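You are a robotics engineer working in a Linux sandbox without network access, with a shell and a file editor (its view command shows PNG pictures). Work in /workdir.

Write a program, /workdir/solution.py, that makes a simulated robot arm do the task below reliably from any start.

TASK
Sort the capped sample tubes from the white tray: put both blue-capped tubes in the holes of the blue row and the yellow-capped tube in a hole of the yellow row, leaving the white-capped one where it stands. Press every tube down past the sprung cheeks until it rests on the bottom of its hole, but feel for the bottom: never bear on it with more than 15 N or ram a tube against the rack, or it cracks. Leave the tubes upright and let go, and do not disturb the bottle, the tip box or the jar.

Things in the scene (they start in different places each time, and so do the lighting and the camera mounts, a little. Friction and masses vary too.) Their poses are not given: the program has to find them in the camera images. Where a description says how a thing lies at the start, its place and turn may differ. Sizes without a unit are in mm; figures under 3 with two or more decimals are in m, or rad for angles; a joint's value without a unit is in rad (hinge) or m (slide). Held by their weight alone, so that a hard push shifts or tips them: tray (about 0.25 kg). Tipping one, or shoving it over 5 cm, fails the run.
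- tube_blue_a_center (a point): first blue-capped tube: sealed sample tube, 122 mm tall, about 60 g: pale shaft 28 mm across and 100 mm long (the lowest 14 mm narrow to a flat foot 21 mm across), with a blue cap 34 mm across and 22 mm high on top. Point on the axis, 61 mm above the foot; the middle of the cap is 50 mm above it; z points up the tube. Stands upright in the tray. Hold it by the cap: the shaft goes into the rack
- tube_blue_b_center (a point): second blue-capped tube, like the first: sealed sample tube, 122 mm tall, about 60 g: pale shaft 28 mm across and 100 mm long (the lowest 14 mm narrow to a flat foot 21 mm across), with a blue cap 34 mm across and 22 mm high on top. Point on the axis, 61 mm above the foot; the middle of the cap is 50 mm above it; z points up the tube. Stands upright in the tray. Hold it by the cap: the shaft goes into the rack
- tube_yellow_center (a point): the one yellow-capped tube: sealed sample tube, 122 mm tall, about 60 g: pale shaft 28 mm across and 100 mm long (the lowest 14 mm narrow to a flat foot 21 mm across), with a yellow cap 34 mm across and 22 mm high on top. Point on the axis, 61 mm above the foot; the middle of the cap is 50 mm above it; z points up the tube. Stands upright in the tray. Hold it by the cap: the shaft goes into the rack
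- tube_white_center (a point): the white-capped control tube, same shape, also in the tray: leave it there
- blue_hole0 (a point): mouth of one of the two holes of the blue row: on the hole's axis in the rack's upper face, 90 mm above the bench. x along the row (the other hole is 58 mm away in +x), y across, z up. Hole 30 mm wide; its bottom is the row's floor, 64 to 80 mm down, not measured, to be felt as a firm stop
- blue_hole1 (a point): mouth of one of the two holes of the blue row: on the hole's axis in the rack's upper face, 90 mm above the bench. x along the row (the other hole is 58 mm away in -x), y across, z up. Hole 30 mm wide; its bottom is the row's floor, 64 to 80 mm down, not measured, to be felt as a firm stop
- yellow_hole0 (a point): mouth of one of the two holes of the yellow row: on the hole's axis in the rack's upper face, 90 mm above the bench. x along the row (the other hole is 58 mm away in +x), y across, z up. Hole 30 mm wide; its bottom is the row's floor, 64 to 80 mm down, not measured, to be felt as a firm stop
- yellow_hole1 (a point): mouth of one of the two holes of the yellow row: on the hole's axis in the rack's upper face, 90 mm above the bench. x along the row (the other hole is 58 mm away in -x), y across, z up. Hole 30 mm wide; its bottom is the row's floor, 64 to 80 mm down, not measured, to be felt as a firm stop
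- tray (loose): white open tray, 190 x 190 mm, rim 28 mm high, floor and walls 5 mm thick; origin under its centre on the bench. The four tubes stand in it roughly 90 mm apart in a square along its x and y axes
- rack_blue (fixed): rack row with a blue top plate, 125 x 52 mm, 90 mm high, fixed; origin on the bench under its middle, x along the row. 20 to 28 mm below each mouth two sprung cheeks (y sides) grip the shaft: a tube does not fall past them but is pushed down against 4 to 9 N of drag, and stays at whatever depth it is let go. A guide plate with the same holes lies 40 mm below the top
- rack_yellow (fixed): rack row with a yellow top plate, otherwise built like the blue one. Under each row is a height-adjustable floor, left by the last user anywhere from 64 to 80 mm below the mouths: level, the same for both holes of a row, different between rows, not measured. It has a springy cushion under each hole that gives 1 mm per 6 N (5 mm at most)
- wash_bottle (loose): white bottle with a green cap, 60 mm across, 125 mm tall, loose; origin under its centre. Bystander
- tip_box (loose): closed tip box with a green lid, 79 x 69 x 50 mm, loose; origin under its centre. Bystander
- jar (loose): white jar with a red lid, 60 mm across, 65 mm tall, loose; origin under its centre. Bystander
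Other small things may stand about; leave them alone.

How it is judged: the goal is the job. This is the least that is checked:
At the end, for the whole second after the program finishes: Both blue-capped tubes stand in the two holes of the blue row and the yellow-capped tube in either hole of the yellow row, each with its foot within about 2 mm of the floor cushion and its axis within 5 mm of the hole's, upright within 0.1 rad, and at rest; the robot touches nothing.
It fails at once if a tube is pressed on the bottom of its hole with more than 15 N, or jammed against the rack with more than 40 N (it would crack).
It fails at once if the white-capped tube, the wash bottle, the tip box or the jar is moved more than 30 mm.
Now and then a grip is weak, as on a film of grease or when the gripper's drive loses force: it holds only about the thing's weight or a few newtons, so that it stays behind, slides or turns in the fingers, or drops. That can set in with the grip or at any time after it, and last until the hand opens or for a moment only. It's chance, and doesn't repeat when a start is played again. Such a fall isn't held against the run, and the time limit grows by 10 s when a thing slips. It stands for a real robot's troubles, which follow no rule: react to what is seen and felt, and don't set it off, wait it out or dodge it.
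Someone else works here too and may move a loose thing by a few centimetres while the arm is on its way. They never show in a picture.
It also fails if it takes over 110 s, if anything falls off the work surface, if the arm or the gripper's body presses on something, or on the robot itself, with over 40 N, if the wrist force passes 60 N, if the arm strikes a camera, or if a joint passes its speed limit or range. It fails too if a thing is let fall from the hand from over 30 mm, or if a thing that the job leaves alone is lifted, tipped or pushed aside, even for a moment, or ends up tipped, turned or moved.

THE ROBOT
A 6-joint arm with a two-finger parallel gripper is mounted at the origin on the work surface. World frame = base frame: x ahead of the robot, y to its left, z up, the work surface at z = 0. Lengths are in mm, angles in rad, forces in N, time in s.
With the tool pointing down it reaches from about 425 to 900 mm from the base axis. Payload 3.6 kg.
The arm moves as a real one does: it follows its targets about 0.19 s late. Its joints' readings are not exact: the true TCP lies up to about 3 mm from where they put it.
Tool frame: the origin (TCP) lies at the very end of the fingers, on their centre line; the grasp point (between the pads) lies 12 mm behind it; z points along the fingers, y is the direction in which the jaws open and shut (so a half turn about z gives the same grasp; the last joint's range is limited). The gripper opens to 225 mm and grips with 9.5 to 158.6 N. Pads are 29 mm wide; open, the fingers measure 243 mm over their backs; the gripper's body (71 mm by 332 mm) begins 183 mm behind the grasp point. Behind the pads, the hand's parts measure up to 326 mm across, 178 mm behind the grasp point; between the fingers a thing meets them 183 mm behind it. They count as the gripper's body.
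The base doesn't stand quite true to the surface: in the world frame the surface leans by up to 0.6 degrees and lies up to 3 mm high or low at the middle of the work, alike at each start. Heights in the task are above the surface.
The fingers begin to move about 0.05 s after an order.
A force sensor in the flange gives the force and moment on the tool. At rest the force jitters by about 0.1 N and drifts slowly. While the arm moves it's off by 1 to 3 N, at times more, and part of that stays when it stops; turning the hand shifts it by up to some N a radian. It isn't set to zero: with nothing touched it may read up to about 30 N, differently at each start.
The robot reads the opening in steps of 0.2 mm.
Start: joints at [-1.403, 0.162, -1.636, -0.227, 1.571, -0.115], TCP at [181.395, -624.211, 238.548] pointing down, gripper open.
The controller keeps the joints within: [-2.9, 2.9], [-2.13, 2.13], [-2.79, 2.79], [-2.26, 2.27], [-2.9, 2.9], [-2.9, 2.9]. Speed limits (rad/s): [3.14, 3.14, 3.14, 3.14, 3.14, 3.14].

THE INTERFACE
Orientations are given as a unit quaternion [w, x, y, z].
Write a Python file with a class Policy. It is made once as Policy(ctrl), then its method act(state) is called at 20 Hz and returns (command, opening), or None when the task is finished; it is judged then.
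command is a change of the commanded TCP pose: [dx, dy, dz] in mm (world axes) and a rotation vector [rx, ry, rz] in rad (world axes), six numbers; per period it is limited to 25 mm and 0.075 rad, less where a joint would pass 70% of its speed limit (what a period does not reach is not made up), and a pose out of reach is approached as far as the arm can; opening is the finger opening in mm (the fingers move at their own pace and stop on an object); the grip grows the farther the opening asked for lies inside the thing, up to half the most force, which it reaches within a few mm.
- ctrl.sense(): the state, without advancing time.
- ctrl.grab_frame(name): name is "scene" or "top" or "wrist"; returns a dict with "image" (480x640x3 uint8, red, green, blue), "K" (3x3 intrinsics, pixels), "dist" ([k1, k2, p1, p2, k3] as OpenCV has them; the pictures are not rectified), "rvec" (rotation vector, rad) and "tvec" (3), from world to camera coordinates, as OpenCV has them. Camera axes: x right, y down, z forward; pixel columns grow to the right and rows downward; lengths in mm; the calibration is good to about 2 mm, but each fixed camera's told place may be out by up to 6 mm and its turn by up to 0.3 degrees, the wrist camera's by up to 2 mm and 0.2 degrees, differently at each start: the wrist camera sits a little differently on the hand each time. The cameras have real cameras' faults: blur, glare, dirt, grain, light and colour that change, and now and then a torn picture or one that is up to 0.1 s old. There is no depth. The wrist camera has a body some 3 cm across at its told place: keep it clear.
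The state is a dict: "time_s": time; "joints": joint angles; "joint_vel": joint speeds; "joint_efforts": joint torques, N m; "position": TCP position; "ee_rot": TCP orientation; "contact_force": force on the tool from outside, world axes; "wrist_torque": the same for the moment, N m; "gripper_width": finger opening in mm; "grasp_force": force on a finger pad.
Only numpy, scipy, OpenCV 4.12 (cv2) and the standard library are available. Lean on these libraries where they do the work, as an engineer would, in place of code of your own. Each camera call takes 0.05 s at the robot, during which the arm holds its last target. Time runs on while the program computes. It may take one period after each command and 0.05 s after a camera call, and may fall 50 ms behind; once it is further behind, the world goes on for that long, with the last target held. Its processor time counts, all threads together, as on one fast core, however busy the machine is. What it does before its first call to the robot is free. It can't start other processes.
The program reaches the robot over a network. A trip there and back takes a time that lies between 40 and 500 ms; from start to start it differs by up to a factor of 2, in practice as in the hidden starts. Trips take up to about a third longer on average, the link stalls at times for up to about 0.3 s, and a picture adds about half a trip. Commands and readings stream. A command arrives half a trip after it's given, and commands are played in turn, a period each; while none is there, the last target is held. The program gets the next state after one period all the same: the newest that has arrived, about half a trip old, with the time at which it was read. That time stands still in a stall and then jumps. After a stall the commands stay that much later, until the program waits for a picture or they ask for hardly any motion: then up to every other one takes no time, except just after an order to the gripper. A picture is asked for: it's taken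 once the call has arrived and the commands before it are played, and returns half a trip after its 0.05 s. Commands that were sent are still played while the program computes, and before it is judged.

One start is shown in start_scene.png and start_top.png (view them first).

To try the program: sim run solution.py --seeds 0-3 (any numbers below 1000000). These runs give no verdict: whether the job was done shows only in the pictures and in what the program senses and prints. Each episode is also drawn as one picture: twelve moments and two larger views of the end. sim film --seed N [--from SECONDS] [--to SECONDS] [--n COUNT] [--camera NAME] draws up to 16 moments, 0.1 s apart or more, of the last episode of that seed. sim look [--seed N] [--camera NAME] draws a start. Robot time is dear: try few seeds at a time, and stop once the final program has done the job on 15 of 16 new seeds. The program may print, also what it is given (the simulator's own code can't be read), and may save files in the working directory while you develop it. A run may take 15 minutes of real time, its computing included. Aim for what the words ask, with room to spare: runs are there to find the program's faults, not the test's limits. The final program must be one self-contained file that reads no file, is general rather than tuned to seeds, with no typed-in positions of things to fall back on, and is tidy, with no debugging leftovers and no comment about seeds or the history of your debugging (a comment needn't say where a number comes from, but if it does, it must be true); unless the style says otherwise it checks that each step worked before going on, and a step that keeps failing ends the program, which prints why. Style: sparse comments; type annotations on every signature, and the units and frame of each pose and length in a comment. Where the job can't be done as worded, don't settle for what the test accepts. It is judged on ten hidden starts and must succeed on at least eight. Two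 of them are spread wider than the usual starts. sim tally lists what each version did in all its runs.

View /workdir/start_scene.png

View /workdir/start_top.png

```bash
cd /workdir; ls -la; sim --help; nproc; python3 -c "import cv2, numpy, scipy; print(cv2.__version__, numpy.__version__, scipy.__version__)"; python3 -c "import matplotlib; print('mpl')"
```

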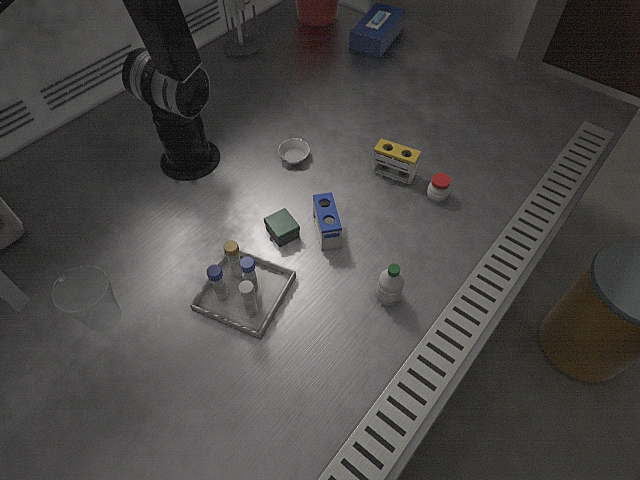

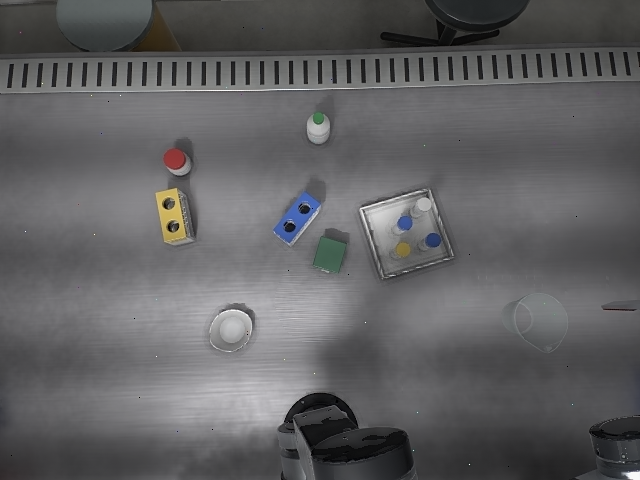

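```text
total 856
drwxr-xr-x  3 agent agent   4096 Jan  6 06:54 .
drwxr-xr-x 23 root  root    4096 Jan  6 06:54 ..
drwxr-xr-x  2 agent agent   4096 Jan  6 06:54 pics
-rw-r--r--  1 agent agent 581550 Jan  1  1970 start_scene.png
-rw-r--r--  1 agent agent 282314 Jan  1  1970 start_top.png
usage: sim [-h] {run,look,film,tally} ...

positional arguments:
  {run,look,film,tally}

options:
  -h, --help            show this help message and exit
4
4.12.0 2.3.5 1.16.1
Traceback (most recent call last):
  File "<string>", line 1, in <module>
    import matplotlib; print('mpl')
    ^^^^^^^^^^^^^^^^^
ModuleNotFoundError: No module named 'matplotlib'
```

```bash
cd /workdir; for c in run look film tally; do sim $c --help; done; ls pics; sim tally
```

```bash
cd /workdir; time sim look --seed 1 --camera wrist; for s in 1 2 3 4 5 6; do sim look --seed $s --camera top; done; ls pics
```

```text
usage: sim run [-h] [--seeds SEEDS] [--film] program

positional arguments:
  program

options:
  -h, --help     show this help message and exit
  --seeds SEEDS
  --film
usage: sim look [-h] [--seed SEED] [--camera CAMERA]

options:
  -h, --help       show this help message and exit
  --seed SEED
  --camera CAMERA
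usage: sim film [-h] [--seed SEED] [--from START] [--to STOP] [--n N]
                [--camera CAMERA]

options:
  -h, --help       show this help message and exit
  --seed SEED
  --from START
  --to STOP
  --n N
  --camera CAMERA
usage: sim tally [-h] [program]

positional arguments:
  program

options:
  -h, --help  show this help message and exit
no runs yet
```

```text
picture: /workdir/pics/look_1.png
picture: /workdir/pics/look_2.png
picture: /workdir/pics/look_3.png
picture: /workdir/pics/look_4.png
picture: /workdir/pics/look_5.png
picture: /workdir/pics/look_6.png
picture: /workdir/pics/look_7.png
look_1.png
look_2.png
look_3.png
look_4.png
look_5.png
look_6.png
look_7.png

real	0m2.608s
user	0m0.033s
sys	0m0.004s
```

```bash
cd /workdir; cat > mont.py <<'E'
import cv2,sys,numpy as np
out=sys.argv[1]; nc=int(sys.argv[2]); ims=[cv2.imread(f) for f in sys.argv[3:]]
while len(ims)%nc: ims.append(np.zeros_like(ims[0]))
cv2.imwrite(out,np.vstack([np.hstack(ims[i:i+nc]) for i in range(0,len(ims),nc)]))
E
python3 mont.py m.png 3 pics/look_{2,3,4,5,6,7}.png
```

View /workdir/m.png

View /workdir/pics/look_1.png

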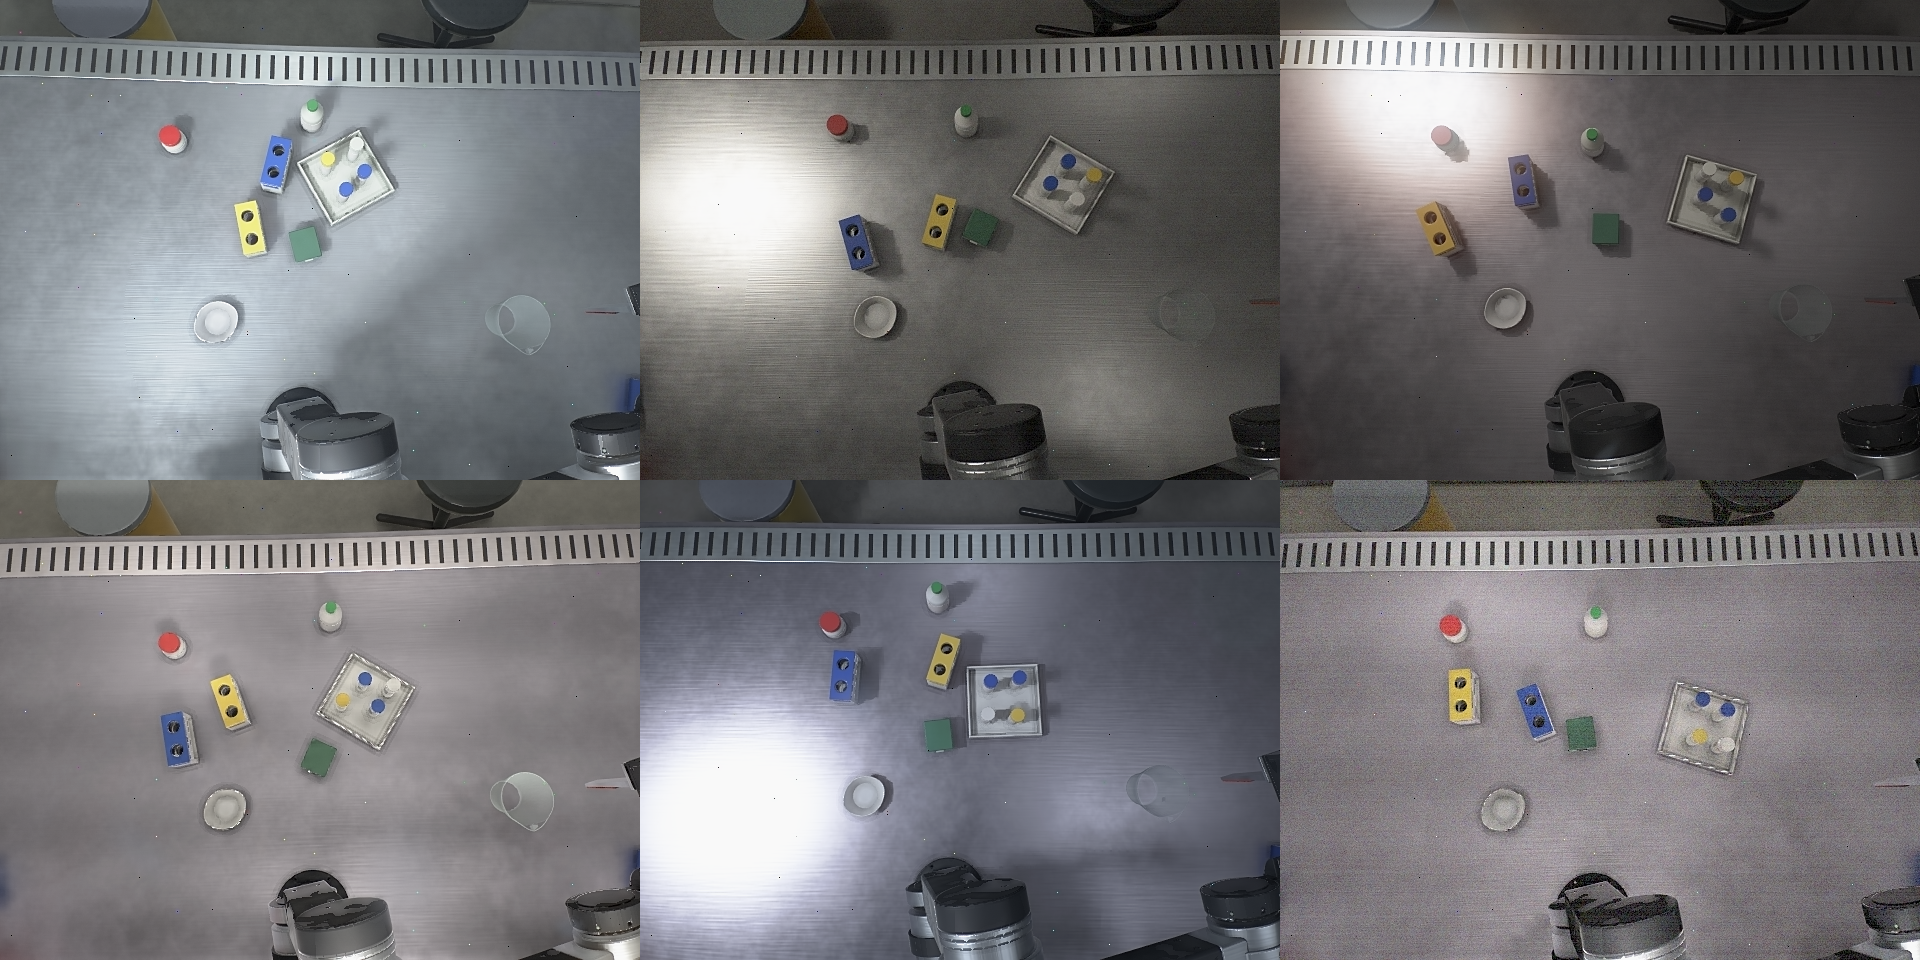

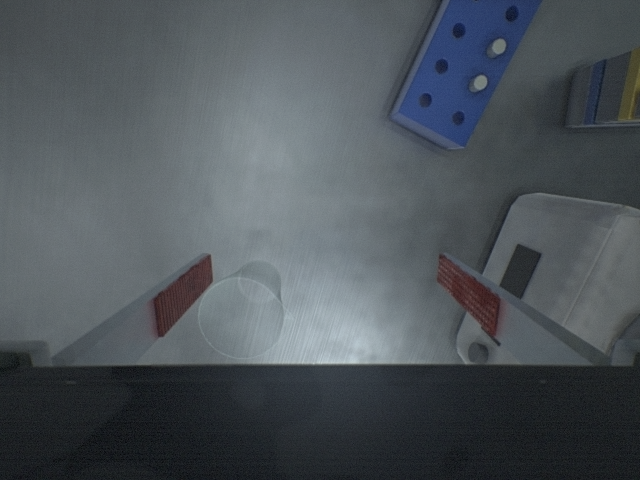

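```bash
cd /workdir; mkdir -p d; cat > probe0.py <<'E'
import numpy as np, cv2, pickle, time
from scipy.spatial.transform import Rotation as R
np.set_printoptions(precision=3,suppress=True,linewidth=200)
class Policy:
    def __init__(s,ctrl):
        s.c=ctrl; s.g=s.run(); s.fr=[]
    def act(s,st):
        s.st=st
        return next(s.g,None)
    def run(s):
        print(s.st)
        for n in ['top','scene','wrist']:
            f=s.c.grab_frame(n); st=s.c.sense()
            Rm=R.from_rotvec(np.ravel(f['rvec'])).as_matrix(); C=-Rm.T@np.ravel(f['tvec'])
            print(n,f.keys(),f['K'],f['dist'],Rm,C,st['time_s'])
            if n=='wrist':
                q=st['ee_rot']; Rt=R.from_quat(q,scalar_first=True).as_matrix()
                print('tool',Rt,'cam in tool',Rt.T@(C-st['position']),Rt.T@Rm.T)
        for i in range(40):
            yield ([0,0,5 if 2<=i<12 else 0,0,0,0],225 if i<5 else 60)
            st=s.st; print(i,st['time_s'],st['position'],st['gripper_width'],st['contact_force'],st['wrist_torque'],st['grasp_force'])
E
sim run probe0.py --seeds 1
```

```text
seed 1: ran (4.15 s)
  peaks (forces smoothed over 0.04 s; joint_speed as a share of its limit): {'wrist_N': 1.92, 'joint_speed': 0.09}
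  printed:
    {'time_s': 0.0, 'joints': array([-1.403,  0.162, -1.636, -0.226,  1.571, -0.115]), 'joint_vel': array([-0.   ,  0.   , -0.002, -0.   ,  0.002,  0.002]), 'joint_efforts': array([  0.095, -51.304,  45.876, -11.046,   0.02 ,   0.034]), 'position': array([ 181.345, -623.911,  238.031]), 'ee_rot': array([-0. ,  0.8, -0.6, -0. ]), 'contact_force': array([  1.631, -10.765,  -4.835]), 'wrist_torque': array([ 0.035, -0.003,  0.032]), 'grasp_force': 0.0, 'gripper_width': 224.913}
    top dict_keys(['image', 'K', 'dist', 'rvec', 'tvec']) [[492.4   0.  318.6]
     [  0.  492.4 200.5]
     [  0.    0.    1. ]] [ 0.16 -0.22  0.    0.    0.  ] [[ 0.014 -0.999  0.031]
     [-0.98  -0.02  -0.196]
     [ 0.196 -0.028 -0.98 ]] [ 294.246    9.334 1284.237] 0.175
    scene dict_keys(['image', 'K', 'dist', 'rvec', 'tvec']) [[457.913   0.    319.5  ]
     [  0.    457.913 239.5  ]
     [  0.      0.      1.   ]] [0. 0. 0. 0. 0.] [[ 0.787  0.617 -0.013]
     [ 0.497 -0.646 -0.579]
     [-0.366  0.449 -0.815]] [ 977.296 -548.915 1019.697] 0.45
    wrist dict_keys(['image', 'K', 'dist', 'rvec', 'tvec']) [[307.067   0.    319.5  ]
     [  0.    323.467 239.5  ]
     [  0.      0.      1.   ]] [0.011 0.001 0.    0.    0.   ] [[-0.961 -0.278  0.001]
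     [-0.27   0.934  0.232]
     [-0.065  0.223 -0.973]] [ 212.518 -714.572  530.807] 0.675
    tool [[ 0.279 -0.96  -0.   ]
     [-0.96  -0.279  0.001]
     [-0.001 -0.    -1.   ]] cam in tool [  95.492   -4.669 -292.857] [[-0.002 -0.973 -0.231]
     [ 1.    -0.002  0.   ]
     [-0.001 -0.231  0.973]]
    0 0.75 [ 181.343 -623.911  238.032] 224.913 [  1.596 -10.353  -4.867] [ 0.022 -0.008  0.018] 0.0
    1 0.7917 [ 181.345 -623.914  238.039] 224.913 [  1.548 -10.553  -4.608] [ 0.026 -0.017  0.034] 0.0
    2 0.85 [ 181.343 -623.914  238.035] 224.913 [  1.523 -10.71   -4.335] [ 0.026 -0.01   0.028] 0.0
    3 0.9 [ 181.345 -623.912  238.034] 224.913 [  1.597 -10.852  -4.641] [ 0.025 -0.018  0.023] 0.0
    4 0.95 [ 181.346 -623.913  238.037] 224.913 [  1.697 -10.968  -4.666] [ 0.025 -0.012  0.028] 0.0
    5 0.9917 [ 181.346 -623.914  238.04 ] 224.913 [  1.56  -10.85   -5.085] [ 0.023 -0.012  0.027] 0.0
    6 1.0333 [ 181.347 -623.915  238.043] 224.913 [ 1.195 -9.589 -6.396] [0.16  0.018 0.022] 0.0
    7 1.1 [ 181.357 -623.996  239.542] 224.913 [  0.782 -10.687  -5.83 ] [0.046 0.012 0.034] 0.0
    8 1.15 [ 181.332 -623.867  241.821] 224.439 [  1.104 -11.096  -7.685] [ 0.009 -0.012  0.028] 0.0
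    9 1.1917 [ 181.32  -623.773  244.767] 221.12099999999998 [  1.31  -10.554  -6.868] [ 0.018 -0.021  0.022] 0.0
    10 1.2333 [ 181.341 -623.895  248.581] 216.61799999999997 [  1.371 -10.296  -5.587] [-0.001 -0.031  0.014] 0.0
    11 1.3 [ 181.403 -624.232  255.565] 208.08599999999998 [  1.537 -10.707  -3.369] [ 0.012 -0.045  0.017] 0.0
    12 1.35 [ 181.426 -624.408  260.984] 201.45 [  1.888 -10.97   -4.252] [ 0.031 -0.041  0.026] 0.0
    13 1.3833 [ 181.439 -624.473  264.573] 196.94699999999997 [  2.856 -10.015  -3.837] [ 0.022 -0.029  0.024] 0.0
    14 1.425 [ 181.448 -624.529  268.931] 191.259 [ 3.558 -9.886 -5.03 ] [ 0.033 -0.03   0.027] 0.0
    15 1.4667 [ 181.452 -624.532  273.135] 185.808 [ 2.38  -9.711 -5.501] [ 0.03  -0.039  0.021] 0.0
    16 1.55 [ 181.46  -624.586  280.945] 174.43200000000002 [  2.273 -10.007  -2.936] [ 0.043 -0.029  0.022] 0.0
    17 1.6 [ 181.475 -624.678  284.225] 167.796 [ 1.533 -9.649 -4.058] [ 0.032 -0.029  0.027] 0.0
    18 1.65 [ 181.465 -624.62   286.175] 160.92299999999997 [ 1.682 -9.69  -3.599] [ 0.04  -0.04   0.015] 0.0
    19 1.7 [ 181.438 -624.463  287.179] 154.28699999999998 [  1.776 -10.675  -4.319] [ 0.047 -0.044  0.023] 0.0
    20 1.75 [ 181.413 -624.305  287.663] 147.414 [  1.873 -10.548  -4.464] [ 0.044 -0.042  0.021] 0.0
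    21 1.8 [ 181.392 -624.203  287.916] 140.778 [  1.759 -10.589  -4.219] [ 0.037 -0.041  0.018] 0.0
    22 1.85 [ 181.385 -624.149  288.065] 133.905 [  1.937 -10.442  -4.303] [ 0.034 -0.032  0.02 ] 0.0
    23 1.9 [ 181.382 -624.131  288.17 ] 127.26899999999999 [  2.258 -10.609  -4.747] [ 0.032 -0.022  0.031] 0.0
    24 1.9333 [ 181.38  -624.128  288.226] 122.766 [  2.054 -10.799  -5.117] [ 0.025 -0.027  0.014] 0.0
    25 2.0 [ 181.381 -624.137  288.315] 113.76 [  1.934 -10.708  -4.694] [ 0.029 -0.028  0.023] 0.0
    26 2.05 [ 181.385 -624.147  288.367] 106.887 [  2.007 -10.306  -4.441] [ 0.027 -0.024  0.024] 0.0
    27 2.1 [ 181.385 -624.158  288.405] 100.25099999999999 [  2.008 -10.526  -4.121] [ 0.042 -0.038  0.019] 0.0
    28 2.1417 [ 181.387 -624.165  288.434] 94.56299999999999 [  1.891 -10.128  -4.601] [ 0.015 -0.039  0.029] 0.0
    29 2.2 [ 181.387 -624.176  288.465] 86.742 [  1.952 -10.702  -4.781] [ 0.023 -0.035  0.025] 0.0
    30 2.2417 [ 181.393 -624.182  288.483] 81.054 [  2.09  -10.794  -4.632] [ 0.028 -0.043  0.016] 0.0
    31 2.2917 [ 181.391 -624.186  288.497] 74.41799999999999 [  2.251 -10.475  -4.61 ] [ 0.028 -0.029  0.022] 0.0
    32 2.35 [ 181.393 -624.19   288.513] 66.597 [  1.916 -10.658  -4.885] [ 0.022 -0.027  0.026] 0.0
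    33 2.4 [ 181.391 -624.192  288.52 ] 62.330999999999996 [  1.286 -10.731  -4.626] [ 0.034 -0.019  0.026] 0.0
    34 2.4417 [ 181.391 -624.197  288.527] 60.909 [  1.354 -10.309  -4.858] [ 0.021 -0.014  0.04 ] 0.0
    35 2.4917 [ 181.392 -624.197  288.529] 60.434999999999995 [  1.481 -10.393  -4.877] [ 0.025 -0.021  0.032] 0.0
    36 2.55 [ 181.393 -624.2    288.536] 60.19799999999999 [  1.526 -10.626  -4.819] [ 0.035 -0.015  0.026] 0.0
    37 2.5917 [ 181.394 -624.199  288.537] 59.96099999999999 [  1.598 -10.455  -4.997] [ 0.034 -0.015  0.035] 0.0
    38 2.6417 [ 181.395 -624.2    288.539] 59.96099999999999 [  1.656 -10.436  -4.746] [ 0.028 -0.023  0.036] 0.0
    39 2.6917 [ 181.395 -624.201  288.538] 59.96099999999999 [  1.505 -10.496  -5.043] [ 0.037 -0.007  0.031] 0.0
seed 1 drawn, picture: /workdir/pics/film_1_1.png
1 run
```

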